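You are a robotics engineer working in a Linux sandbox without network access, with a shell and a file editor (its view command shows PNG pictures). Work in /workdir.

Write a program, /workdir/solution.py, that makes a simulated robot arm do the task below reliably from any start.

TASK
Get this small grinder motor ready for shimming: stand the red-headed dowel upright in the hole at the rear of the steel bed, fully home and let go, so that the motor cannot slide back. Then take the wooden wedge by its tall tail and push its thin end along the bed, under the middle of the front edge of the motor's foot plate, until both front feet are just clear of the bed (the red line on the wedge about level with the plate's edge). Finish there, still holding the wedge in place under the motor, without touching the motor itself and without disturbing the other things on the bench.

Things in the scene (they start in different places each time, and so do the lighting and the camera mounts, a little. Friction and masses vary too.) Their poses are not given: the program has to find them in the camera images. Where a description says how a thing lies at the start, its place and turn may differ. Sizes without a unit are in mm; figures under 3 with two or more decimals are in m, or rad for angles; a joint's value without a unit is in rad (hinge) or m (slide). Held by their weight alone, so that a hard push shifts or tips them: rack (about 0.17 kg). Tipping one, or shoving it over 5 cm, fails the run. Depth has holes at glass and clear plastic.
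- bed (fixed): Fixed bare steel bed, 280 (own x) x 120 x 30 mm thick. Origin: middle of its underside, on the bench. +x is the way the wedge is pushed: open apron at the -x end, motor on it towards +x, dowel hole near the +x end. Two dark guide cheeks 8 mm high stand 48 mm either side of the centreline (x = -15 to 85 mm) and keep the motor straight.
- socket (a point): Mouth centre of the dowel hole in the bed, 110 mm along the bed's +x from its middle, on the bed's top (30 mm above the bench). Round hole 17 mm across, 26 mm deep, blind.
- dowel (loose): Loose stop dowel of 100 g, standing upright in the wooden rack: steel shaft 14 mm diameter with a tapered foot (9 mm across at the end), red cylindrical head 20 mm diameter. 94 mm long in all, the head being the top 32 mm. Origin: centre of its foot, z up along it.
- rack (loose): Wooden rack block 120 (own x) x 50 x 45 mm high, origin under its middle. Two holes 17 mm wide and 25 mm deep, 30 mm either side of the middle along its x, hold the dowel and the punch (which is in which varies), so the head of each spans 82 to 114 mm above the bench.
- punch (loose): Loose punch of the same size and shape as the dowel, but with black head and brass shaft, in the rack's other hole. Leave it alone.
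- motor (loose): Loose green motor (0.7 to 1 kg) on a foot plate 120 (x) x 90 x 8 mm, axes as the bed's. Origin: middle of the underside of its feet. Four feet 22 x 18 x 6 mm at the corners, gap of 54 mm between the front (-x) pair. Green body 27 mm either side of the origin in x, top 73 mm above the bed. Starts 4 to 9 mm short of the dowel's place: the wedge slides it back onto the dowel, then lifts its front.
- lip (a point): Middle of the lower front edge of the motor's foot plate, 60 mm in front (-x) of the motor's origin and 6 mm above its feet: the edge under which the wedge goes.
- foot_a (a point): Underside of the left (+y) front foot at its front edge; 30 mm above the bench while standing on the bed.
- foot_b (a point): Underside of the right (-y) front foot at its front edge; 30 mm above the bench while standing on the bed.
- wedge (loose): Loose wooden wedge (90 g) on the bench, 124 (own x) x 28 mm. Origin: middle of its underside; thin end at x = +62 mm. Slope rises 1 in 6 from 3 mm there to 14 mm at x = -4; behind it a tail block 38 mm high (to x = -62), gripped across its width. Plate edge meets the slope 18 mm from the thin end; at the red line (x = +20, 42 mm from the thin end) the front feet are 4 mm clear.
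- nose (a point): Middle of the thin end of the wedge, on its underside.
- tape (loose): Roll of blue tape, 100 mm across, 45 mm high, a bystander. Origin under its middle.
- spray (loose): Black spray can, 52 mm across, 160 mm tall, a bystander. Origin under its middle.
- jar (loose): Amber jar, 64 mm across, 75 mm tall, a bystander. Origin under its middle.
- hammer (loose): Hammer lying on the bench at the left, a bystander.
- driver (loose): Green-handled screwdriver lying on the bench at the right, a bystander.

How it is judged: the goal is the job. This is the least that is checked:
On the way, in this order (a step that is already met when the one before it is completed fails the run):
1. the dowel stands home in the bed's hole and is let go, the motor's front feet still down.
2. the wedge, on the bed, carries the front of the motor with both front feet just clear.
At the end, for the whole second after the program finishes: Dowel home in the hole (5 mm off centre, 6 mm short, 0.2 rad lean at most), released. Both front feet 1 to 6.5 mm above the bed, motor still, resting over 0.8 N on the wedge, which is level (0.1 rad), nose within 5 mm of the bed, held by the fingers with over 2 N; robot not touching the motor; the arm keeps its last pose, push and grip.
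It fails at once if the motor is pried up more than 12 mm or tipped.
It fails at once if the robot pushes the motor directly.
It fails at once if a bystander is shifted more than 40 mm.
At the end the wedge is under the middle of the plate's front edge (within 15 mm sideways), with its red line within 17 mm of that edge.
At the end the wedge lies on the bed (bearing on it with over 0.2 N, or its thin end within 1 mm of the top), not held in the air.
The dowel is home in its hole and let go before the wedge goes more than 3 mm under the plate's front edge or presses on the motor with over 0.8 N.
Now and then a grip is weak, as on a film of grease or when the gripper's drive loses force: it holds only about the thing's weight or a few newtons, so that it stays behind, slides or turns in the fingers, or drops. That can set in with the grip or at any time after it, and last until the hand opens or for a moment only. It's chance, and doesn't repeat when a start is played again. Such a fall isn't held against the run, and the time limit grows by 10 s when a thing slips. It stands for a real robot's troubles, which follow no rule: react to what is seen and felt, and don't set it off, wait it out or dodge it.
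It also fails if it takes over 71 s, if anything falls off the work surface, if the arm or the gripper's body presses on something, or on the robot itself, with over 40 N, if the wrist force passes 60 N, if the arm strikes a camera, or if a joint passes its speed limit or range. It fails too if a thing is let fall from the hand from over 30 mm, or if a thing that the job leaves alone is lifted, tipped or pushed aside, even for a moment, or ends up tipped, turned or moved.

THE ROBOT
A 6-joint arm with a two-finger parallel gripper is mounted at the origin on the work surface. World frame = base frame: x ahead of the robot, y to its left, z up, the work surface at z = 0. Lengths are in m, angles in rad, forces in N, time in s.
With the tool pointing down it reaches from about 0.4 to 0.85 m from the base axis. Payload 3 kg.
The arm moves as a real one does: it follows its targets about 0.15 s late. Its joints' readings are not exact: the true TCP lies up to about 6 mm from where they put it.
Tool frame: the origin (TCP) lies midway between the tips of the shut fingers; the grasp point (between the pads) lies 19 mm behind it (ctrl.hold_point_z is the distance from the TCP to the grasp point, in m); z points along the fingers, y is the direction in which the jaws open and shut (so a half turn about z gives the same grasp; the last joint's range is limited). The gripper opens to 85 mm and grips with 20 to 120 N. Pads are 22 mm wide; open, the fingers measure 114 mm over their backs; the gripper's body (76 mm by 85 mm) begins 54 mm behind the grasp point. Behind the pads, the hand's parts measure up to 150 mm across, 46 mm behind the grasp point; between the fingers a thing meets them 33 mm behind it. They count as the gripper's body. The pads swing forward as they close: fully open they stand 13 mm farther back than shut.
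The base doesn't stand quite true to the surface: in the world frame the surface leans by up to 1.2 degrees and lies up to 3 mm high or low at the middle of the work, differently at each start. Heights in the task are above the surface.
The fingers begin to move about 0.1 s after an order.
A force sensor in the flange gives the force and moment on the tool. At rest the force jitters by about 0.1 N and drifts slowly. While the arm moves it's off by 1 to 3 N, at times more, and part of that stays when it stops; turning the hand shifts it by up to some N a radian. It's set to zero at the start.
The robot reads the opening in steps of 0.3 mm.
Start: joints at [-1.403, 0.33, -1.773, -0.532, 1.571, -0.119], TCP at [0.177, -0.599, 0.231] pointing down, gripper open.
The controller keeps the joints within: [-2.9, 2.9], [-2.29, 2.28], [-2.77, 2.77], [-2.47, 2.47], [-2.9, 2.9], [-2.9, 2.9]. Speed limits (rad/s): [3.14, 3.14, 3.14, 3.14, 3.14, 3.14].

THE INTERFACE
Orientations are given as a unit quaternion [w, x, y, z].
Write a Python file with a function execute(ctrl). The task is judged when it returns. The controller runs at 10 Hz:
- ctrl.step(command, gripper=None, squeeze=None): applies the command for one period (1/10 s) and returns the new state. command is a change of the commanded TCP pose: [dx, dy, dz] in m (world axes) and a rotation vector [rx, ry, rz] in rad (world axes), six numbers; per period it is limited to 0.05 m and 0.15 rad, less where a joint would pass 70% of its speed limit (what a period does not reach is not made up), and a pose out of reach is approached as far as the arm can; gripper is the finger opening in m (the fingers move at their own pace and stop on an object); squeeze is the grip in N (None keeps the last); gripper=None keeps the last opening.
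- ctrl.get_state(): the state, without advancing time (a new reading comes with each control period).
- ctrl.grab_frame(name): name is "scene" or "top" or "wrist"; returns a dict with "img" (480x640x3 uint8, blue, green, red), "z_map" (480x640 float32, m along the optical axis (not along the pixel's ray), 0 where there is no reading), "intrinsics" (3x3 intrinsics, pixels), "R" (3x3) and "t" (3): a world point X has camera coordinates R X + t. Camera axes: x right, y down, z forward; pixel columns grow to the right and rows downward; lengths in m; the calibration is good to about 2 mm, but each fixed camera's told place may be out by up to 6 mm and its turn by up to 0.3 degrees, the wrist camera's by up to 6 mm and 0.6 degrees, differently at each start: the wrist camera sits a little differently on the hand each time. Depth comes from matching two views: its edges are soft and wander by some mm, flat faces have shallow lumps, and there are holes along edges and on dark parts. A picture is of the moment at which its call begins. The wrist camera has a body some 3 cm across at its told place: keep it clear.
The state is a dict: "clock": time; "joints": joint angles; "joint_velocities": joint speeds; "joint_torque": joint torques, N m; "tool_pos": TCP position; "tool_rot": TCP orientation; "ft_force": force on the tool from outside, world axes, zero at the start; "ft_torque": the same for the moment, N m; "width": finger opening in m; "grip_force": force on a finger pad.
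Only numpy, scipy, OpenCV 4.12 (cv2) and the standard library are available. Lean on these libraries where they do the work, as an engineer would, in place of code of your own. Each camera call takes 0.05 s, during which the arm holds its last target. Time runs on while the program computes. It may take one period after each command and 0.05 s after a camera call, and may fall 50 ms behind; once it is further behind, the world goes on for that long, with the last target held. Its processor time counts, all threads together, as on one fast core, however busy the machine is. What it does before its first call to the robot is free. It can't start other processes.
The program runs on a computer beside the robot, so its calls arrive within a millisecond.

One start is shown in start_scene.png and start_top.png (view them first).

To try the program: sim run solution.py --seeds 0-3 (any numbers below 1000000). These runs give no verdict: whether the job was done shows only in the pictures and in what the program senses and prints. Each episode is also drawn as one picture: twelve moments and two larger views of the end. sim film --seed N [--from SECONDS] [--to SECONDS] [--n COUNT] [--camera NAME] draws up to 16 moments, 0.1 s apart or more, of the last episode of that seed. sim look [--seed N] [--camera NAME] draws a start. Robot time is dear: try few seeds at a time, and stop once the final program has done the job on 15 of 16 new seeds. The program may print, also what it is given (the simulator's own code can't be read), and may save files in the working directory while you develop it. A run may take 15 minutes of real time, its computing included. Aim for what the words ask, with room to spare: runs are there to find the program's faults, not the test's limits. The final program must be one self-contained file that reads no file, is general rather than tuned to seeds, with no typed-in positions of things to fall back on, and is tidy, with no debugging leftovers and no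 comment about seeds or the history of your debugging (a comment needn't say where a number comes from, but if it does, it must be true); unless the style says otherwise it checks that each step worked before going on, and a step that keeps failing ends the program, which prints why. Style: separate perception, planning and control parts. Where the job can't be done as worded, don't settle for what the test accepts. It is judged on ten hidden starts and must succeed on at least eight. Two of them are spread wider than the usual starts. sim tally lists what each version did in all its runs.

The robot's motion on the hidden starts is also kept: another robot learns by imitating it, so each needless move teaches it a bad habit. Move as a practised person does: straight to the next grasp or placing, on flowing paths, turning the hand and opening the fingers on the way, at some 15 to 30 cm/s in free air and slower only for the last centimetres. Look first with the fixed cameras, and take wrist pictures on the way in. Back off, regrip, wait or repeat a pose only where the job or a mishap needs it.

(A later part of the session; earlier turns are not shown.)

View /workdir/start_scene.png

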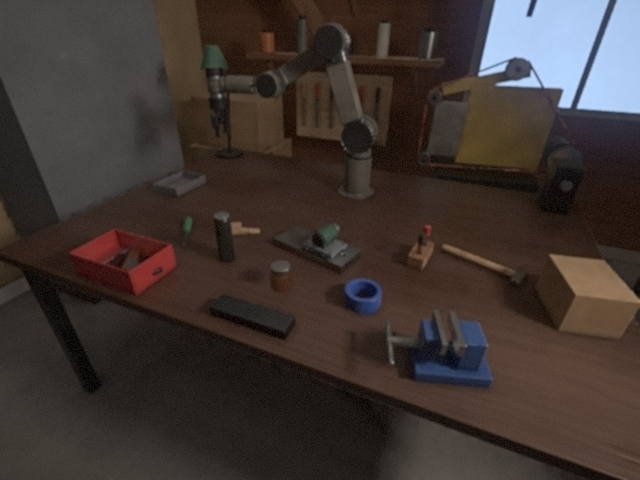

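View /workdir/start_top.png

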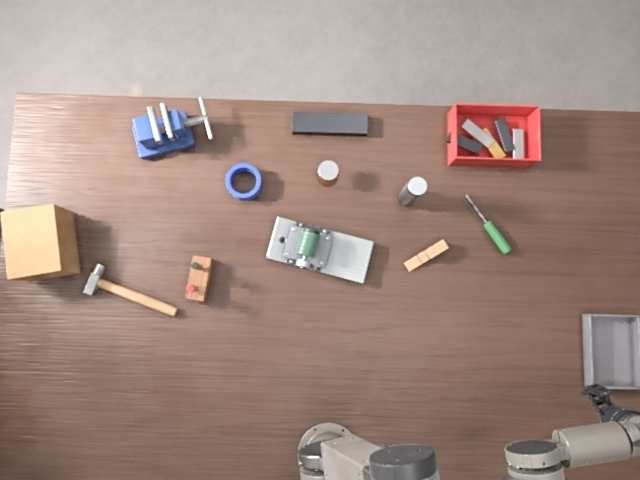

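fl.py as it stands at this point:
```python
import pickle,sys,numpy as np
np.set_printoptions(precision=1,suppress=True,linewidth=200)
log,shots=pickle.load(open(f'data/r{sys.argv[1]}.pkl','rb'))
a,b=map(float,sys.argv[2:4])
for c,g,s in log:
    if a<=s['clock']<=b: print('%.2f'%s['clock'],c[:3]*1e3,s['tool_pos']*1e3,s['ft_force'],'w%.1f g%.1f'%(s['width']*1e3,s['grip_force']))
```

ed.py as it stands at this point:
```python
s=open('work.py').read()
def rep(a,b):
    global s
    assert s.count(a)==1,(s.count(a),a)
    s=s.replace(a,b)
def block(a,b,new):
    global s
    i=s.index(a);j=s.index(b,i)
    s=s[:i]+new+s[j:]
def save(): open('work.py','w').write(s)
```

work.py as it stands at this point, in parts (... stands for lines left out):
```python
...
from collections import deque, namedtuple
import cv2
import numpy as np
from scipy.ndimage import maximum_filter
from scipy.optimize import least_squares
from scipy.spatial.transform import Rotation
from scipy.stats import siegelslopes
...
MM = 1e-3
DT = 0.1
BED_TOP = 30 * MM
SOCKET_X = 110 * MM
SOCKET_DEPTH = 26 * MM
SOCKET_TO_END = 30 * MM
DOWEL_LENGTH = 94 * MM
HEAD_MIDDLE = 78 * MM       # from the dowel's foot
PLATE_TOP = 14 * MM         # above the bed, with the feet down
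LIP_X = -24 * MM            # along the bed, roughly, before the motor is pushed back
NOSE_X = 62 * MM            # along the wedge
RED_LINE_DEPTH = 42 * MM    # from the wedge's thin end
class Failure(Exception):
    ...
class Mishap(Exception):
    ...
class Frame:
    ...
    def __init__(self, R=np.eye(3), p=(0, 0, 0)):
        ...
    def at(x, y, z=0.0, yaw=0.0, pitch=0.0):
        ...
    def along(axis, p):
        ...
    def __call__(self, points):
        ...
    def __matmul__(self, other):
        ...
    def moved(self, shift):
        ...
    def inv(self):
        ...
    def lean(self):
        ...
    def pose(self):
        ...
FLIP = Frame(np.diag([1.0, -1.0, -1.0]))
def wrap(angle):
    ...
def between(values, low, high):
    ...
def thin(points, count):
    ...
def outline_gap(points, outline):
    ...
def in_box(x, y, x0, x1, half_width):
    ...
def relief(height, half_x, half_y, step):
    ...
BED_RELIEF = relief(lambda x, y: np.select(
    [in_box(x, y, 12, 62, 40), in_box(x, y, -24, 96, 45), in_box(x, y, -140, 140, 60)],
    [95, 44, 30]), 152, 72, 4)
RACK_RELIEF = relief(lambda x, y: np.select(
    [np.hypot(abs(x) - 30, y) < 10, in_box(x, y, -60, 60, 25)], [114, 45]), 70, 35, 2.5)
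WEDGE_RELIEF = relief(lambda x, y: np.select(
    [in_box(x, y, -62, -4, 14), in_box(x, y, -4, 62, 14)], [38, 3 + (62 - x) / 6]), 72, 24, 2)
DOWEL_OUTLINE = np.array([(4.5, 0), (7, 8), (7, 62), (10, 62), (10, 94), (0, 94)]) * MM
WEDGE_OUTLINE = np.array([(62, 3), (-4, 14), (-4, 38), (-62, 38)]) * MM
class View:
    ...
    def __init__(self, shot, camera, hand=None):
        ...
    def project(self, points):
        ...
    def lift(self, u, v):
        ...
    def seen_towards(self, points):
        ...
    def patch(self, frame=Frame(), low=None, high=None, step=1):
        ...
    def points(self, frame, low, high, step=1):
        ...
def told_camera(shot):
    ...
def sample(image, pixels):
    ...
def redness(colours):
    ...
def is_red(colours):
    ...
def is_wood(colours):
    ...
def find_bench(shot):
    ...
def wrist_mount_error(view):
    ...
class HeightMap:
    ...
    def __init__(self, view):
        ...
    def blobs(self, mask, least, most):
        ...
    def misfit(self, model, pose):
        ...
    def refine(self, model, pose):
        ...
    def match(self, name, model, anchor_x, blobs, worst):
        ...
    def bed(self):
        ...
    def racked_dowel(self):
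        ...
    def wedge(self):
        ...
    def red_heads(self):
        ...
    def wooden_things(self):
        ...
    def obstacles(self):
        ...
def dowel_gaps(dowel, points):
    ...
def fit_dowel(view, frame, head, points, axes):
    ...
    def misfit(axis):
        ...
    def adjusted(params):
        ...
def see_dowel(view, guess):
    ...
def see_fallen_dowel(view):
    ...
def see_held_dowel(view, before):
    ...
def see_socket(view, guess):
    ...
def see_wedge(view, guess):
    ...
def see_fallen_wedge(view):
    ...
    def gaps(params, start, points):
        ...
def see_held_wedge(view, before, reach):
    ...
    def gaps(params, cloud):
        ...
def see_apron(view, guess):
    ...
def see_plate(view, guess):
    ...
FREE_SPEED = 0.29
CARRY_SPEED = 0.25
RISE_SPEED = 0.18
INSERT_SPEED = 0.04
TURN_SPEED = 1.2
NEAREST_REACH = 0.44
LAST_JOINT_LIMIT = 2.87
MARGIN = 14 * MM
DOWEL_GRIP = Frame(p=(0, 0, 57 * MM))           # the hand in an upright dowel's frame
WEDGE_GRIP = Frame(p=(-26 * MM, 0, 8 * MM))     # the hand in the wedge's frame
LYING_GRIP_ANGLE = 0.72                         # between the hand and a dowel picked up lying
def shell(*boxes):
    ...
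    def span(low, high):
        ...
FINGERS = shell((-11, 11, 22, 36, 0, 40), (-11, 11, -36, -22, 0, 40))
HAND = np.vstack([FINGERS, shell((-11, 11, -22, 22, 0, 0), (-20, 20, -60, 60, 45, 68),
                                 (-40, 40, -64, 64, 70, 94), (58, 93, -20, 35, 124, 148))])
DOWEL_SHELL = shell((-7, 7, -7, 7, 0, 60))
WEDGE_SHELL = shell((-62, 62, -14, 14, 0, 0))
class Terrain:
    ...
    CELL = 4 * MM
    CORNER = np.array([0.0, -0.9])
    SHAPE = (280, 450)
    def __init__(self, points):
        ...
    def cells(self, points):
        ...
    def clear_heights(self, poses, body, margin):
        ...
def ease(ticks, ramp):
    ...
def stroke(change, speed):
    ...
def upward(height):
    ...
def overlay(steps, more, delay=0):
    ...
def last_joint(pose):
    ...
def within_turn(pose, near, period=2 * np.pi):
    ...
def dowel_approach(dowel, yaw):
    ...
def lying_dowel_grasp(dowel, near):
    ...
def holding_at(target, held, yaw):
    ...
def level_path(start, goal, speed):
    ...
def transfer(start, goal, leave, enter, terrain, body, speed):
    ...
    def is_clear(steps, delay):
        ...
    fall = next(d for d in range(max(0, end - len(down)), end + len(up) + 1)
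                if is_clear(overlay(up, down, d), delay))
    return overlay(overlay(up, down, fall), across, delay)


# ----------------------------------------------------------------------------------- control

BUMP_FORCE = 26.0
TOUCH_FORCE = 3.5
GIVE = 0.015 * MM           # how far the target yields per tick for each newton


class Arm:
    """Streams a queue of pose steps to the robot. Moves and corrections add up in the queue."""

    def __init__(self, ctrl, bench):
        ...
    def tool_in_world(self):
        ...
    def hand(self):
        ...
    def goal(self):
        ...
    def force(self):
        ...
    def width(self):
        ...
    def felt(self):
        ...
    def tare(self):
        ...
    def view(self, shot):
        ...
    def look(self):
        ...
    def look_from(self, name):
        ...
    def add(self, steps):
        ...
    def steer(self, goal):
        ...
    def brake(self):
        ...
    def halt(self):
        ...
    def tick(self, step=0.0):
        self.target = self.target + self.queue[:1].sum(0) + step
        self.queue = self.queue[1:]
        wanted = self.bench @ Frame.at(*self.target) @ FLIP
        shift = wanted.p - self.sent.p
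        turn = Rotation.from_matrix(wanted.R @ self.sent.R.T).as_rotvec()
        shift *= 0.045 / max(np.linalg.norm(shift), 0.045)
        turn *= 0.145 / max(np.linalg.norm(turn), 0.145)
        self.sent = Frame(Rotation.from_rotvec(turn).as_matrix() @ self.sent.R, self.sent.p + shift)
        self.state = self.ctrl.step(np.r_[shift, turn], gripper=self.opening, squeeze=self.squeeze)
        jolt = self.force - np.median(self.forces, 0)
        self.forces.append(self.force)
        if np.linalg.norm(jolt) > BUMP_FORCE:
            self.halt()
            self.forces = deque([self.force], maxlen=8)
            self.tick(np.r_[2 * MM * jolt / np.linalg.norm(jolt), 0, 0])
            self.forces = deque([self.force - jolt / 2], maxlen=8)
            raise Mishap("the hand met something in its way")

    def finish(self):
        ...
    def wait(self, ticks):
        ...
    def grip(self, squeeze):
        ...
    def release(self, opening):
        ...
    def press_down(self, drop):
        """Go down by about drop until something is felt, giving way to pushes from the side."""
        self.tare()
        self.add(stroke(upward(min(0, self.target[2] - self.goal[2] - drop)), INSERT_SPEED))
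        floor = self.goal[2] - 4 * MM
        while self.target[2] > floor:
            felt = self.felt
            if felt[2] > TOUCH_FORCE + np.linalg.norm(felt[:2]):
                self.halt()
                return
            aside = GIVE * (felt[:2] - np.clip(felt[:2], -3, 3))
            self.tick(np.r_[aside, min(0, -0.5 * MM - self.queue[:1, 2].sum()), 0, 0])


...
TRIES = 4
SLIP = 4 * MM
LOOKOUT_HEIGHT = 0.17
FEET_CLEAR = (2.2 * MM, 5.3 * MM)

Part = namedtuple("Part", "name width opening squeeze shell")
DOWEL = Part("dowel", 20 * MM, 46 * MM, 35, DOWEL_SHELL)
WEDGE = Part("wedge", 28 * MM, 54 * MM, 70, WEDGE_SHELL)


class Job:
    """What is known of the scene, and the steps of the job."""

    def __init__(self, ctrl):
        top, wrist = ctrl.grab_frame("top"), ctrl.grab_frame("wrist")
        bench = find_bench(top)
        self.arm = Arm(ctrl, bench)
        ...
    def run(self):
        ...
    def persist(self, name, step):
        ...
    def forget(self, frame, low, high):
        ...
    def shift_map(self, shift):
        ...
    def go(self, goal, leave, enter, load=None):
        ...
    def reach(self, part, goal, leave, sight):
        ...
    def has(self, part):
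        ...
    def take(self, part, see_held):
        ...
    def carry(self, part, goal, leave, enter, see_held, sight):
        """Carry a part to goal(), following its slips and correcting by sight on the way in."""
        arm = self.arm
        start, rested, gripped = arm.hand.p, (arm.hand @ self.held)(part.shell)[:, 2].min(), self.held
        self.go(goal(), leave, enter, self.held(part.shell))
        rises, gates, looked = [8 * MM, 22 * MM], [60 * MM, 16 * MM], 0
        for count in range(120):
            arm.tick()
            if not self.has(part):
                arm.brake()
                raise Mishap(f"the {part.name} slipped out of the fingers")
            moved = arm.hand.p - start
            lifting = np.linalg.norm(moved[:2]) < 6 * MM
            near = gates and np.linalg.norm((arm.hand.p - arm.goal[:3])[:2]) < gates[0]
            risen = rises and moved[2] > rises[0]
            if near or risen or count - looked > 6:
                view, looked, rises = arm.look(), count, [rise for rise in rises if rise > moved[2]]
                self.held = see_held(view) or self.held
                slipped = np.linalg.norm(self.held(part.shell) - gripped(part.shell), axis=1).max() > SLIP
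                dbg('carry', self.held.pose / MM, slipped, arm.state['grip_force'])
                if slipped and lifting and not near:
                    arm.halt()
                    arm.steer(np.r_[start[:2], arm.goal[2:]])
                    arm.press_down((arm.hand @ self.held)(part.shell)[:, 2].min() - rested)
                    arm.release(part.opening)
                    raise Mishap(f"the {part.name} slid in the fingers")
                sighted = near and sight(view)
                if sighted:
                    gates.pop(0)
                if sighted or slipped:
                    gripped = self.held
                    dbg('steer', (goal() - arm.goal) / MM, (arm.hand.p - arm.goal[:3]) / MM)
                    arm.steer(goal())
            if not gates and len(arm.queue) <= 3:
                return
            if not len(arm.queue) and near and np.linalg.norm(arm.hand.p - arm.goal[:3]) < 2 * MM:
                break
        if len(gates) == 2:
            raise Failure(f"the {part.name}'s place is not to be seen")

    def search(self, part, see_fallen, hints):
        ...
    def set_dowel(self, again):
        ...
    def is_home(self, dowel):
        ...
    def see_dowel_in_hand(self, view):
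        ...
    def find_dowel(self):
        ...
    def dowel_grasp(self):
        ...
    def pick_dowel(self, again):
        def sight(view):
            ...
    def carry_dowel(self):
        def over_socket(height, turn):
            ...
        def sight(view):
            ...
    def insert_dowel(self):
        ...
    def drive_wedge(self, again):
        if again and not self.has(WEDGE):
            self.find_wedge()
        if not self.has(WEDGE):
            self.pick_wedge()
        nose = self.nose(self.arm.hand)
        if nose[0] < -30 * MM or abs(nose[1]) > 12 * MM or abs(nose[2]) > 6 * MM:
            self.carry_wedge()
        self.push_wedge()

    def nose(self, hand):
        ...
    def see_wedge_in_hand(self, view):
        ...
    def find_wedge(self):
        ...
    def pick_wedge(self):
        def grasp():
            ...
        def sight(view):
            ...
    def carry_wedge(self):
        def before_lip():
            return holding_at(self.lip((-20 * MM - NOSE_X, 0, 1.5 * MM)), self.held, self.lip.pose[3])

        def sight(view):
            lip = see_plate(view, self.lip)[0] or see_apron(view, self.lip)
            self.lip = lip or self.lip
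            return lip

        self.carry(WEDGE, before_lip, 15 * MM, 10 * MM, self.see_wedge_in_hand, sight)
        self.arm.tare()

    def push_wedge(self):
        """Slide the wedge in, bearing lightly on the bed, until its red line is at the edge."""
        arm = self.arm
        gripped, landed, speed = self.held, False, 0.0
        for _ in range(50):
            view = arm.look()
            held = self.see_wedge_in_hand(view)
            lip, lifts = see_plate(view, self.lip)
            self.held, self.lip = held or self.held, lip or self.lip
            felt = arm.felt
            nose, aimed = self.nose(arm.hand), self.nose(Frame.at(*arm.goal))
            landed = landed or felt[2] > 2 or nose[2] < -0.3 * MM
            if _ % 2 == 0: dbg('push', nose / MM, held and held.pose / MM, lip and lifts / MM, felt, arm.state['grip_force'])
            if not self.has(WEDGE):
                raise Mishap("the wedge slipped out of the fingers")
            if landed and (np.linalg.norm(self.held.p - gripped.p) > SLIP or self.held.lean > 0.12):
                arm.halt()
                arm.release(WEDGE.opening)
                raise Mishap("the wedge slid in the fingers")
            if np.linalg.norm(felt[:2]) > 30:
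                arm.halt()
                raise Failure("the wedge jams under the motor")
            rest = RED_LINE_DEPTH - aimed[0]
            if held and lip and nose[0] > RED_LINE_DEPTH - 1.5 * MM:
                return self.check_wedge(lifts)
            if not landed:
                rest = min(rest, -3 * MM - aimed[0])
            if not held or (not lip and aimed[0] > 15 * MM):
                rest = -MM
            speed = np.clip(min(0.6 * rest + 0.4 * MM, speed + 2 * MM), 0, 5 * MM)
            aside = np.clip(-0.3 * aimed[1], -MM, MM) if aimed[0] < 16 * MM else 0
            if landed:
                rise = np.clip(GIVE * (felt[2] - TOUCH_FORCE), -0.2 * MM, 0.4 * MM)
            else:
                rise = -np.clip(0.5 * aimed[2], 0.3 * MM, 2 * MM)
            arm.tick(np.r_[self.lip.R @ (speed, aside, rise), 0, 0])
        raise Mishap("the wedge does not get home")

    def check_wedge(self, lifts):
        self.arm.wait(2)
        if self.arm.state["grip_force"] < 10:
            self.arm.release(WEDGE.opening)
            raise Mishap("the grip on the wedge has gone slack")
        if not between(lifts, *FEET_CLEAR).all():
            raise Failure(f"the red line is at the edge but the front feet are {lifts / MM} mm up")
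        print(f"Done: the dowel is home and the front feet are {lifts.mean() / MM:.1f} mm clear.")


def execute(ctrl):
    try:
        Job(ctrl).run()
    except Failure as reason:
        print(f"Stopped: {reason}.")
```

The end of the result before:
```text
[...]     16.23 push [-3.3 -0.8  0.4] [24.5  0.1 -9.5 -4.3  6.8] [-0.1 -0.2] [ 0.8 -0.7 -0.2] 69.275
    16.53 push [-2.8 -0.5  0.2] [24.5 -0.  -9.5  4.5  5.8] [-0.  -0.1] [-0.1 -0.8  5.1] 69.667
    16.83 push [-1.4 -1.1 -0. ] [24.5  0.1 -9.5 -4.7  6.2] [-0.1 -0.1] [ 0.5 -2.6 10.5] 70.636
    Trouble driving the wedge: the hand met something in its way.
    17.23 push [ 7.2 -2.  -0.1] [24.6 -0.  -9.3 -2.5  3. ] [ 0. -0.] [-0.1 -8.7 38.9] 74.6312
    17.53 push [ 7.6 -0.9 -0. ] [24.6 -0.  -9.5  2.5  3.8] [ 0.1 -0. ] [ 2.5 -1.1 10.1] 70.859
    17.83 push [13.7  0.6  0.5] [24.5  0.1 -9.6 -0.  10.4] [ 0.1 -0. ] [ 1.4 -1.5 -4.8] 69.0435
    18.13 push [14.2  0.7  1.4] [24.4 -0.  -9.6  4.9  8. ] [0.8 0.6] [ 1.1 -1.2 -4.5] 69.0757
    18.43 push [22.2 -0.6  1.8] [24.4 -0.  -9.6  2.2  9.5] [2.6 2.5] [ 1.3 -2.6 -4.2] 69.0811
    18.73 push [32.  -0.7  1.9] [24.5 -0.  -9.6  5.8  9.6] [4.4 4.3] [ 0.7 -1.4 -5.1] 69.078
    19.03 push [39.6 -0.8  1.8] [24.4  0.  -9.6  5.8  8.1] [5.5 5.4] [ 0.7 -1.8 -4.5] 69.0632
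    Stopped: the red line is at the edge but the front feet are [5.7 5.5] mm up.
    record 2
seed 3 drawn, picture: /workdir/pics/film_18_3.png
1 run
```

```bash
cd /workdir; cat > fl.py <<'E'
import pickle,sys,numpy as np
np.set_printoptions(precision=2,suppress=True,linewidth=200)
log,shots=pickle.load(open(f'data/r{sys.argv[1]}.pkl','rb'))
a,b=map(float,sys.argv[2:4])
p=np.array([.1768,-.5992,.2307]);p=log[0][2]['tool_pos'].copy()
for c,g,s in log:
    p=p+c[:3]
    if a<=s['clock']<=b: print('%.2f'%s['clock'],c[:3]*1e3,'z %.2f'%(s['tool_pos'][2]*1e3),'err',(s['tool_pos']-p)*1e3,s['ft_force'].round(1),'w%.1f g%.1f'%(s['width']*1e3,s['grip_force']))
E
python3 fl.py 2 14.5 20; python3 fl.py 1 16 18.5; python3 fl.py 0 17.3 22
```

```text
14.58 [ 4.89 22.6   0.74] z 69.06 err [ -6.94 -33.84  -2.04] [-1.2 -2.9 -0.5] w27.0 g69.3
14.68 [ 4.9  22.6   0.15] z 69.60 err [ -8.18 -33.4   -1.64] [-2.4 -2.6 -1.3] w27.0 g69.2
14.78 [ 4.72 21.77  0.14] z 69.83 err [ -8.5  -32.52  -1.56] [-1.8 -2.6 -1.7] w27.0 g69.2
14.88 [ 4.11 18.95  0.12] z 70.22 err [ -7.86 -29.65  -1.3 ] [-3.1 -1.9 -0.8] w27.0 g69.2
15.03 [ 3.25 14.11 -0.26] z 70.41 err [ -5.85 -18.77  -0.85] [-2.5 -2.5 -2.5] w27.0 g69.2
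15.13 [ 2.26  8.46 -2.76] z 70.73 err [ -4.8  -15.15   2.23] [-2.1 -0.7 -1. ] w27.0 g69.2
15.23 [ 1.13  3.66 -7.98] z 71.94 err [-2.17 -9.58 11.43] [-2.9 -2.1 -0.2] w27.0 g69.3
15.43 [  0.12   2.87 -11.65] z 63.55 err [ 0.25 -4.13 14.68] [-1.5 -2.1 -0.8] w27.0 g69.3
15.58 [-0.57  4.03 -8.02] z 52.34 err [ 0.61 -4.81 11.49] [-2.2 -0.7 -1.6] w27.0 g69.3
15.73 [-0.34  4.94 -2.37] z 43.56 err [ 0.39 -5.63  5.08] [-0.7 -2.5 -1.5] w27.0 g69.3
15.88 [-0.37  2.05 -0.3 ] z 39.91 err [ 0.43 -3.1   1.74] [-2.  -2.  -1.7] w27.0 g69.3
16.03 [-0.13  0.85 -0.3 ] z 38.98 err [ 0.28 -1.37  1.11] [-2.2 -2.2 -2. ] w27.0 g69.3
16.18 [-0.14  0.41 -0.3 ] z 38.56 err [ 0.23 -0.64  0.99] [-1.7 -2.5 -1.5] w27.0 g69.3
16.33 [-0.18  0.18 -0.3 ] z 38.35 err [ 0.32 -0.35  1.08] [-1.8 -2.3  0.2] w27.0 g69.3
16.48 [-0.04  0.05 -0.3 ] z 38.30 err [ 0.41 -0.29  1.33] [-2.6 -2.5  3.9] w27.0 g69.7
16.63 [-0.11  2.05  0.03] z 38.27 err [ 0.61 -2.17  1.28] [-2.3 -3.5  5.2] w27.0 g70.0
16.78 [-0.2   4.05  0.05] z 38.24 err [ 0.87 -4.78  1.19] [-2.  -4.4  9.2] w27.0 g70.6
16.93 [-0.39  4.99  0.11] z 38.23 err [ 1.49 -6.62  1.07] [-2.5 -5.8 19.1] w27.0 g71.8
17.08 [-0.26  4.99  0.26] z 38.18 err [ 1.86 -7.93  0.76] [-1.9 -9.7 32.4] w27.0 g73.7
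17.18 [ 1.85 -8.38  2.69] z 38.18 err [ 0.19  2.52 -1.93] [ -2.6 -10.5  37.7] w27.0 g74.6
17.33 [-0.55  1.97  0.39] z 38.25 err [ 0.42  0.78 -2.25] [ 2.3 -4.7 19.8] w27.0 g72.1
17.48 [-0.47  3.98  0.26] z 38.29 err [ 0.43 -3.02 -2.48] [ 0.  -2.9  8.9] w27.0 g70.9
17.63 [-0.43  4.98  0.1 ] z 38.34 err [ 0.25 -6.1  -2.53] [-1.1 -3.1  0.9] w27.0 g69.6
17.78 [-0.36  4.99 -0.01] z 39.28 err [-0.28 -6.23 -1.58] [-1.2 -3.3 -6. ] w27.0 g69.0
17.93 [-0.27  4.99 -0.12] z 39.89 err [-0.56 -6.09 -0.85] [-1.2 -2.8 -5.9] w27.0 g69.1
18.08 [-0.27  4.99 -0.12] z 39.87 err [-0.88 -5.9  -0.75] [-1.4 -2.9 -5.7] w27.0 g69.1
18.23 [-0.27  4.99 -0.11] z 39.82 err [-0.99 -5.86 -0.69] [-1.  -4.2 -5.7] w27.0 g69.1
18.38 [-0.27  4.99 -0.11] z 40.49 err [-0.34 -6.03  0.09] [-1.2 -4.4 -5.5] w27.0 g69.1
18.53 [-0.27  4.99 -0.11] z 40.69 err [-0.08 -6.07  0.4 ] [-0.8 -3.8 -6.1] w27.0 g69.1
18.68 [-0.27  4.99 -0.12] z 40.72 err [ 0.06 -6.06  0.55] [-1.8 -3.2 -6.4] w27.0 g69.1
18.83 [-0.15  2.78 -0.13] z 40.70 err [ 0.04 -4.04  0.65] [-0.8 -3.9 -5.8] w27.0 g69.1
18.98 [-0.07  1.26 -0.12] z 40.59 err [-0.04 -2.18  0.66] [-1.9 -3.6 -5.7] w27.0 g69.1
19.13 [-0.03  0.55 -0.12] z 40.50 err [-0.08 -1.17  0.69] [-1.6 -3.4 -6. ] w27.0 g69.1
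19.28 [0. 0. 0.] z 40.53 err [-0.05 -0.49  0.72] [-1.8 -4.1 -5.6] w27.0 g69.1
19.38 [0. 0. 0.] z 40.52 err [-0.06 -0.38  0.71] [-1.8 -4.1 -5.5] w27.0 g69.1
16.07 [12.44 16.69 -0.17] z 79.99 err [-21.36 -27.59   4.02] [-4.8  4.9 -2.2] w28.1 g64.9
16.23 [ 9.22 12.45 -2.55] z 79.52 err [-14.09 -17.62   6.11] [-5.   6.6 -0.7] w28.1 g64.9
16.38 [ 5.18  7.45 -8.69] z 75.62 err [ -7.99 -10.88  10.9 ] [-3.8  5.7  0.7] w28.1 g64.9
16.48 [  1.73   3.18 -12.41] z 67.35 err [-6.11 -6.87 15.04] [-4.9  6.7 -1.6] w28.1 g64.9
16.68 [-0.36  2.67 -9.26] z 52.82 err [-1.14 -3.16  9.76] [-4.4  5.9  0.1] w28.1 g64.9
16.82 [-1.2   3.86 -2.71] z 45.94 err [ 1.59 -4.68  5.59] [-4.3  6.4 -1.5] w28.1 g64.9
16.98 [-1.41  4.81 -0.22] z 44.50 err [ 4.64 -6.49  4.38] [-3.9  5.5 -0.2] w28.1 g65.0
17.12 [-1.17  2.78 -0.27] z 41.50 err [ 2.89 -4.27  1.64] [-4.1  7.  -0.4] w28.1 g65.0
17.27 [-0.27  1.23 -0.29] z 40.46 err [ 2.05 -2.85  0.9 ] [-2.9  4.1 13.1] w28.1 g65.9
17.43 [-0.96  3.11  0.18] z 40.38 err [ 2.95 -4.68  0.63] [-2.9  2.1 20.1] w28.1 g66.9
17.57 [-1.49  4.77  0.31] z 40.32 err [ 4.16 -7.05  0.26] [-1.8  0.8 27. ] w28.1 g67.6
17.68 [ 4.35 -7.4   2.2 ] z 40.38 err [-0.83  2.69 -1.88] [-3.7  2.7 21.2] w28.1 g67.0
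17.82 [-1.   1.8  0.3] z 40.35 err [ 0.21  0.89 -2.21] [-8.3  5.6 26.9] w28.1 g67.4
17.98 [-1.6   3.7   0.41] z 40.45 err [ 1.79 -2.81 -2.52] [-4.   4.6 12. ] w28.1 g65.9
18.12 [-1.74  4.71  0.19] z 40.69 err [ 2.88 -5.82 -2.46] [-3.3  5.2  0.9] w28.1 g65.1
18.27 [-1.42  4.79  0.02] z 41.68 err [ 1.92 -5.91 -1.49] [-3.   6.4 -0.6] w28.1 g65.0
18.43 [-1.43  4.79 -0.01] z 41.94 err [ 0.97 -5.81 -1.23] [-3.7  4.9 -4.1] w28.1 g65.1
17.36 [ 0.41 -0.22 -7.59] z 50.91 err [-1.36 -0.32  9.41] [-2.2  2.3 -0.3] w27.0 g68.7
17.51 [ 0.74 -0.6  -2.06] z 43.44 err [-1.23  0.54  4.  ] [-1.5  1.3 -1.4] w27.0 g68.7
17.66 [ 0.56  1.23 -1.03] z 40.41 err [-0.89 -1.    2.  ] [-2.   1.2 -0.8] w27.0 g68.7
17.81 [-0.13  0.06 -0.45] z 39.18 err [-0.19 -0.76  1.22] [-2.1  1.8 -0.5] w27.0 g68.7
17.96 [-0.09  0.03 -0.25] z 38.65 err [ 0.06 -0.35  0.94] [-2.2  1.3 -0.9] w27.0 g68.7
18.11 [ 0.48  1.43 -0.23] z 38.40 err [-0.33 -1.58  0.92] [-2.   1.6 -0.6] w27.0 g68.7
18.26 [ 0.63  2.94 -0.2 ] z 38.02 err [-0.8  -3.19  0.74] [-1.3  1.8  0.2] w27.0 g68.7
18.41 [ 1.2   4.34 -0.18] z 37.71 err [-1.51 -4.78  0.61] [-1.9  1.5 -0.6] w27.0 g68.7
18.56 [ 1.31  4.83 -0.17] z 37.77 err [-1.39 -5.65  0.85] [-2.   1.6 -1.3] w27.0 g68.9
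18.71 [ 0.73  2.54 -0.21] z 37.69 err [-0.82 -3.81  0.98] [-2.   0.9  2. ] w27.0 g69.0
18.86 [1.12 3.98 0.05] z 37.72 err [-0.91 -4.76  0.96] [-2.1  0.3  5. ] w27.0 g69.4
19.01 [1.3  4.83 0.11] z 37.77 err [-1.1  -5.79  0.9 ] [-2.8  0.   3.7] w27.0 g69.5
19.16 [1.29 4.83 0.09] z 37.86 err [-1.11 -5.92  0.89] [-2.6  1.   2.8] w27.0 g69.4
19.31 [1.31 4.82 0.08] z 38.01 err [-1.05 -5.87  0.97] [-1.7  1.  -0.2] w27.0 g69.1
19.46 [1.28 4.83 0.03] z 38.36 err [-0.76 -5.92  1.29] [-1.3  1.5 -1.5] w27.0 g69.0
19.61 [1.28 4.83 0.01] z 38.10 err [-1.06 -5.99  1.01] [-3.  -2.1 -1. ] w27.0 g69.0
19.76 [1.28 4.83 0.02] z 38.16 err [-1.07 -6.29  1.06] [-2.2 -1.9  1.9] w27.0 g69.3
19.91 [1.28 4.83 0.06] z 38.19 err [-1.07 -6.25  1.02] [-3.3 -2.9  3.3] w27.0 g69.6
20.06 [1.28 4.83 0.09] z 38.27 err [-1.06 -6.21  1.02] [-3.6 -3.5  5.6] w27.0 g69.9
20.21 [1.28 4.83 0.12] z 38.36 err [-1.05 -6.17  0.98] [-3.2 -2.9  5.2] w27.0 g69.8
20.36 [1.26 4.75 0.11] z 38.41 err [-1.07 -6.09  0.92] [-3.4 -3.7  4.9] w27.0 g69.8
20.51 [0.5  1.9  0.06] z 38.50 err [-0.42 -3.47  0.95] [-3.5 -3.   4.4] w27.0 g69.8
20.66 [0.24 0.91 0.04] z 38.53 err [-0.04 -1.88  0.94] [-2.8 -2.8  4.8] w27.0 g69.9
20.81 [0.09 0.35 0.04] z 38.55 err [ 0.15 -1.03  0.92] [-3.4 -3.2  4.7] w27.0 g69.9
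20.96 [0. 0. 0.] z 38.57 err [ 0.27 -0.54  0.94] [-2.8 -3.4  5.2] w27.0 g69.9
21.06 [0. 0. 0.] z 38.57 err [ 0.28 -0.43  0.94] [-2.9 -2.7  4.9] w27.0 g69.9
```

```bash
cd /workdir; cat > e2.py <<'E'
from ed import *
block('    def push_wedge(','def execute','''    def push_wedge(self):
        """Glide the wedge onto the bed and slide it in, bearing lightly, up to its red line."""
        arm = self.arm
        gripped, speed = self.held, 0.0
        for _ in range(50):
            view = arm.look()
            held = self.see_wedge_in_hand(view)
            lip, lifts = see_plate(view, self.lip)
            self.held, self.lip = held or self.held, lip or self.lip
            nose, aimed = self.nose(arm.hand), self.nose(Frame.at(*arm.goal))
            height = min(self.lip.inv((arm.hand @ self.held).p)[2],
                         self.lip.inv((Frame.at(*arm.goal) @ self.held).p)[2] + MM)
            if _ % 2 == 0: dbg('push', nose / MM, height / MM, held and held.pose / MM, lip and lifts / MM, arm.felt, arm.state['grip_force'])
            if not self.has(WEDGE):
                raise Mishap("the wedge slipped out of the fingers")
            if height < 2 * MM and not len(arm.queue) and (
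                    slip(WEDGE, gripped, self.held) > SLIP or self.held.lean > 0.12):
                arm.halt()
                arm.release(WEDGE.opening)
                raise Mishap("the wedge slid in the fingers")
            if np.linalg.norm(arm.felt[:2]) > 30:
                arm.halt()
                raise Failure("the wedge jams under the motor")
            if held and lip and nose[0] > RED_LINE_DEPTH - 1.5 * MM and (arm.felt[2] > 0 or height < 0.2 * MM):
                return self.check_wedge(lifts)

            rest = RED_LINE_DEPTH - aimed[0]
            if nose[2] > 2 * MM and nose[0] < 0:
                rest = -4 * MM - aimed[0]
            if not held or (not lip and aimed[0] > 15 * MM):
                rest = -MM
            speed = np.clip(min(0.6 * rest + 0.4 * MM, speed + 2 * MM), 0, 5 * MM)
            aside = np.clip(-0.3 * aimed[1], -MM, MM) if aimed[0] < 16 * MM else 0
            gap = (TOUCH_FORCE - arm.felt[2]) / STIFFNESS + (max(height, 0) if arm.felt[2] < 1.5 else 0)
            rise = 0 if len(arm.queue) else np.clip(-0.5 * gap, -1.5 * MM, MM)
            arm.tick(np.r_[self.lip.R @ (speed, aside, rise), 0, 0])
        raise Mishap("the wedge does not get home")

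    def check_wedge(self, lifts):
        self.arm.wait(2)
        dbg('end', self.arm.felt)
        if self.arm.state["grip_force"] < 10:
            self.arm.release(WEDGE.opening)
            raise Mishap("the grip on the wedge has gone slack")
        if not between(lifts, *FEET_CLEAR).all():
            raise Failure(f"the red line is at the edge but the front feet are {(lifts / MM).round(1)} mm up")
        print(f"Done: the dowel is home and the front feet are {lifts.mean() / MM:.1f} mm clear.")


''')
rep('GIVE = 0.015 * MM           # how far the target yields per tick for each newton','STIFFNESS = 14 / MM         # of the arm against a hard surface')
rep('aside = GIVE * (felt[:2] - np.clip(felt[:2], -3, 3))','aside = 0.3 * (felt[:2] - np.clip(felt[:2], -3, 3)) / STIFFNESS')
rep('BUMP_FORCE = 26.0','BUMP_FORCE = 28.0')
rep('2 * MM * jolt','MM * jolt')
rep('slipped = np.linalg.norm(self.held(part.shell) - gripped(part.shell), axis=1).max() > SLIP','slipped = slip(part, gripped, self.held) > SLIP')
rep('''class Job:''','''def slip(part, before, now):
    """How far a part has moved along the pads."""
    return np.linalg.norm((now(part.shell) - before(part.shell))[:, ::2], axis=1).max()


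class Job:''')
rep('(-20 * MM - NOSE_X, 0, 1.5 * MM)','(-30 * MM - NOSE_X, 0, 3 * MM)')
rep('nose[0] < -30 * MM or','nose[0] < -45 * MM or')
save()
E
python3 e2.py; cat work.py harness.txt > dev.py; sim run dev.py --seeds 1,3,4 | grep -v -E " carry .*False"
```

```text
seed 1: ran (21.2 s, 0.05 s of it while the program computed)
  peaks (forces smoothed over 0.04 s; joint_speed as a share of its limit): {'wrist_N': 24.98, 'joint_speed': 0.46}
  printed:
    3.90 sight dowel [ 4.7 -8.7  9.1 -0.  -0. ] [ -4.3 -30.1  97. ]
    4.05 sight dowel [-0.   0.5 -0.3  0.   0. ] [-7.8 -3.7 66.1]
    5.10 take 0.0192 34.6138 [  0.4   0.4 -58.5   0.  -11.6]
    5.10 lack [-2.  -3.5  0.8 -2.2  1. ]
    7.00 steer [ 1.   1.3  1.1 -0.  -3.1] [-23.1  40.9  38.7]
    7.35 steer [-0.3 -1.   0.   0.  -2.3] [-5.8  7.1 28.1]
    9.30 inserted [ -0.2  -0.3 -26.2] [  0.3   0.  -58.6  -0.   -8.6]
    9.65 released (array([ -0.3,  -0.6, -26.2]), np.float64(0.0055579743927119995))
    12.50 sight wedge False [ 12.7  46.5 107.7]
    12.65 sight wedge [ 3.  -2.8  2.6  1.2  0. ] [ 4.6 22.2 91.8]
    12.90 sight wedge [ 0. -0. -0. -0. -0.] [-3.5  7.3 59.5]
    13.85 take 0.0281 65.1144 [ 23.9   2.2 -10.   85.3  14.1]
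    16.20 steer [ -0.5   0.    0.6 -12.3  -2.2] [-22.8 -27.8  37.1]
    16.45 steer [-0.3 -0.2  0.  -6.2 -0.1] [-6.9 -7.4 25.1]
    16.50 push [-32.8   7.9  22.8] 3.9613 [ 23.9   1.8 -10.  104.8  15.8] None [ 0.6  0.4 -1.6] 65.1307
    16.80 push [-28.7   0.7   7.8] 3.8975 [ 23.9   1.9 -10.1 112.1  18.3] None [-0.5 -0.3 -0.4] 65.1466
    17.10 push [-20.8  -1.1   3.8] 2.4365 [ 23.8   1.8 -10.1 109.5  17.8] None [ 0.5 -0.5 -0.3] 65.2016
    17.40 push [-9.9 -2.2 -0.2] 0.2494 [ 23.7   1.8 -10.2  99.2  25.3] [-0.2 -0.5] [ 1.4 -4.8 15.4] 66.5425
    17.70 push [-1.2 -1.7 -0.4] 0.2344 [ 23.7   1.7 -10.1 110.9  25. ] [-0.2 -0.4] [ 1.7 -5.7 22.3] 67.3986
    18.00 push [ 8.8 -1.3 -0.3] 0.1892 [ 23.8   1.8 -10.1  99.8  23.4] [-0.2 -0.5] [ 1.4 -3.6 15.2] 66.6694
    18.30 push [17.2 -0.2 -0.6] 0.0418 [ 23.6   1.8 -10.3 108.2  26.3] [-0.3 -0.4] [ 2.2 -4.6 10.3] 66.1932
    18.60 push [18.6 -0.  -0.4] 0.0141 [ 23.6   1.9 -10.3 106.7  24.3] [ 0.  -0.2] [ 1.2 -4.4  6.7] 65.8498
    18.90 push [28.7  0.4 -0.5] 0.0722 [ 23.6   2.  -10.3 105.5  27.8] [1.7 1.5] [ 1.8 -2.8 -0.1] 65.1844
    19.20 push [38.6 -0.2  1.6] 2.0334 [ 23.7   1.8 -10.3 107.8  26. ] [5.4 5.2] [ 0.2 -2.7 -5.2] 65.4129
    19.50 push [41.6 -0.6  1.8] 0.3944 [ 23.7   1.9 -10.3 107.8  24.6] [6.2 5.9] [ 0.7 -3.  -4.8] 65.4726
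    19.85 end [ 0.6 -2.5 -5. ]
    Stopped: the red line is at the edge but the front feet are [6.6 6.2] mm up.
    record 5
seed 3: ran (20.58 s, 0.18 s of it while the program computed)
  peaks (forces smoothed over 0.04 s; joint_speed as a share of its limit): {'wrist_N': 37.19, 'joint_speed': 0.4}
  printed:
    4.07 sight dowel [ 0.5  8.9 -0.1  0.   0. ] [ -9.6 -29.6  99.8]
    4.42 sight dowel [ 0.1 -0.5 -0.4 -0.   0. ] [ -2.6 -10.4  46.9]
    5.27 take 0.0192 34.708 [  1.6   0.7 -58.    0.1 -12.8]
    5.27 lack [-1.5 -2.5 -1.5 -4.2 -1.3]
    7.27 steer [ 2.1  1.  -0.7 -0.1 -5.3] [ 2.7 41.9 32.9]
    7.52 steer [-0.3 -0.6 -0.1  0.   2.6] [ 1.8 12.  30.7]
    9.57 inserted [ -0.1  -0.3 -26.6] [  1.5   0.4 -57.9   0.  -11.8]
    9.92 released (array([ -0.2,  -0.7, -26.5]), np.float64(0.002403519753863524))
    12.37 sight wedge [ 1.8 -5.5 -1.2 10.6  0. ] [  2.8  45.  106.9]
    12.72 sight wedge [ -0.8  -0.   -0.4 -10.6  -0. ] [-2.6  8.2 63.3]
    13.67 take 0.027 69.8389 [ 25.7   0.3  -9.6 -16.2   3.9]
    15.12 steer [ -0.6   0.   -1.4 -17.6  -1.4] [-10.6 -38.9  28. ]
    15.37 steer [ 0.1  0.1  0.1  4.1 -1.8] [-1.7 -9.7 30.5]
    15.42 push [-36.9   1.8  33. ] 4.0545 [25.6  0.1 -9.6  4.6  6. ] None [1.7 0.5 1.6] 69.2274
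    15.72 push [-28.9   0.2  15.6] 3.9881 [25.7  0.1 -9.7  5.3  6. ] None [2.1 0.7 0.9] 69.2272
    16.02 push [-16.2  -1.1   4.5] 2.591 [25.6  0.1 -9.6  5.3  6.2] [-0.7 -0.6] [ 0.9 -0.8  0.3] 69.2272
    16.32 push [-7.6 -0.6  1.3] 0.5092 [25.7  0.1 -9.6  3.4  5.1] [ 0.  -0.1] [0.6 0.4 1. ] 69.2264
    16.62 push [-1.9 -0.7  0. ] 0.0093 [25.5  0.1 -9.6  4.9  7.8] [ 0.  -0.2] [ 0.9 -1.7  7.6] 70.0057
    Trouble driving the wedge: the hand met something in its way.
    17.02 push [ 8.3 -1.8 -0.1] -0.0686 [25.6 -0.  -9.5  4.3  5.8] [ 0.1 -0.1] [-0.6 -6.3 31.1] 73.7142
    17.32 push [ 8.4 -1.6  0.1] -0.0197 [25.6  0.2 -9.6 -1.9  5.5] [ 0.1 -0.1] [ 2.6 -0.9 10.5] 70.6641
    17.62 push [13.3  0.1  1.2] 1.1617 [25.5  0.2 -9.7  0.5  9.1] [0.4 0.3] [ 0.7 -0.7 -4.5] 69.0732
    17.92 push [14.3 -0.4  0.9] 0.7518 [25.6  0.2 -9.7 -6.4  8. ] [0.3 0. ] [ 0.2 -1.  -4.6] 69.0586
    18.22 push [23.1 -1.5  1. ] 0.1149 [25.3  0.1 -9.8  3.5 11. ] [2.1 1.8] [ 1.6 -3.  -4.2] 69.0707
    18.52 push [32.8 -2.7  0.7] -0.4417 [25.5  0.1 -9.7 -6.6  8.1] [3.3 3.1] [ 0.5 -1.9 -4.7] 69.0629
    18.82 push [40.4 -2.6  0. ] -1.1029 [25.5  0.1 -9.8 -6.6  8.6] [3.9 3.7] [ 0.4 -1.3 -4.2] 69.0659
    19.17 end [-2.8 -3.4 10.2]
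    Done: the dowel is home and the front feet are 4.0 mm clear.
    record 3
seed 4: ran (20.97 s, 0.07 s of it while the program computed)
  peaks (forces smoothed over 0.04 s; joint_speed as a share of its limit): {'wrist_N': 8.87, 'joint_speed': 0.45}
  printed:
    4.02 sight dowel [ 4.7  4.7  2.7 -0.  -0. ] [ -2.8 -31.   98.9]
    4.37 sight dowel [ 0.1 -0.6 -0.2  0.  -0. ] [-2.5 -6.3 47.6]
    5.22 take 0.0192 34.8925 [  0.7   0.9 -58.4   0.   -5.9]
    5.22 lack [-0.  -0.  -0.5  0.1 -0.5]
    6.82 steer [-2.   1.7 -0.1 -0.   1.4] [-32.5  41.7  36.9]
    7.17 steer [-0.3 -1.  -0.  -0.  -3.6] [-7.9 11.2 27.5]
    9.02 inserted [  0.4  -0.1 -26.3] [  1.    0.9 -58.4   0.1  -7.6]
    9.37 released (array([  0.4,  -0.7, -26.3]), np.float64(0.007975925343422941))
    12.12 sight wedge [ 9.8 -2.7 -0.  52.8 -0. ] [ -4.6  43.9 133.7]
    12.47 sight wedge [-0.5 -0.5 -0.1 -0.   0. ] [-9.   6.4 93.8]
    13.62 take 0.027 69.7873 [25.1 -0.4 -9.5 -0.4  9. ]
    16.17 steer [ 0.6 -0.2 -0.8  4.7  0.6] [ 17.3 -39.9  70.8]
    16.42 steer [-0.1  0.1 -0.  -4.2  0.5] [  4.8 -13.5  43.5]
    16.57 push [-36.4  -3.5  29.6] 3.9345 [25.3  0.3 -9.5 -6.7  7.4] None [-0.2  0.1 -0. ] 69.8276
    16.87 push [-30.2  -1.1   9.9] 3.9548 [25.   0.1 -9.5 -0.1  6.7] None [-0.5 -0.2  0.7] 69.8359
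    17.17 push [-20.3   2.4   2.3] 2.3443 [25.1 -0.  -9.5  6.9  9.4] None [-1.1 -0.4  0.4] 69.8376
    17.47 push [-9.2  3.5  0.5] 0.4939 [25.   0.1 -9.5 -4.1  8.3] [ 0.1 -0.1] [ 0.2 -0.8  0.2] 69.838
    17.77 push [0.7 0.6 0.9] 0.0743 [25.1  0.1 -9.4 -0.5  8.1] [ 0.1 -0.1] [0.4 0.2 0.3] 69.8421
    18.07 push [10.3  0.2  0.4] -0.1757 [25.2  0.1 -9.4  1.1  5. ] [ 0.1 -0.1] [ 0.3 -0.   0. ] 69.842
    18.37 push [18.  -0.3  0.1] -0.3634 [25.1  0.2 -9.4 -5.3  6.9] [ 0.2 -0. ] [-1.  -4.   6.2] 70.7703
    18.67 push [20.2 -0.8  0.1] -0.1675 [ 25.2   0.1  -9.4 -11.7   5.4] [0.5 0.3] [-1.3 -4.2  5.9] 70.7606
    18.97 push [30.  -0.3  0.3] -0.0423 [25.2  0.1 -9.4 -6.3  4. ] [2.  1.9] [-1.5 -4.2  5.9] 70.6478
    19.27 push [38.7  0.7  0.1] -0.0668 [25.3  0.2 -9.4  1.1  6.8] [3.5 3.4] [-1.2 -3.9  6. ] 70.6553
    19.62 end [-0.6 -3.2  6.2]
    Done: the dowel is home and the front feet are 3.7 mm clear.
    record 4
seed 1 drawn, picture: /workdir/pics/film_21_1.png
seed 3 drawn, picture: /workdir/pics/film_21_3.png
seed 4 drawn, picture: /workdir/pics/film_21_4.png
3 run
```

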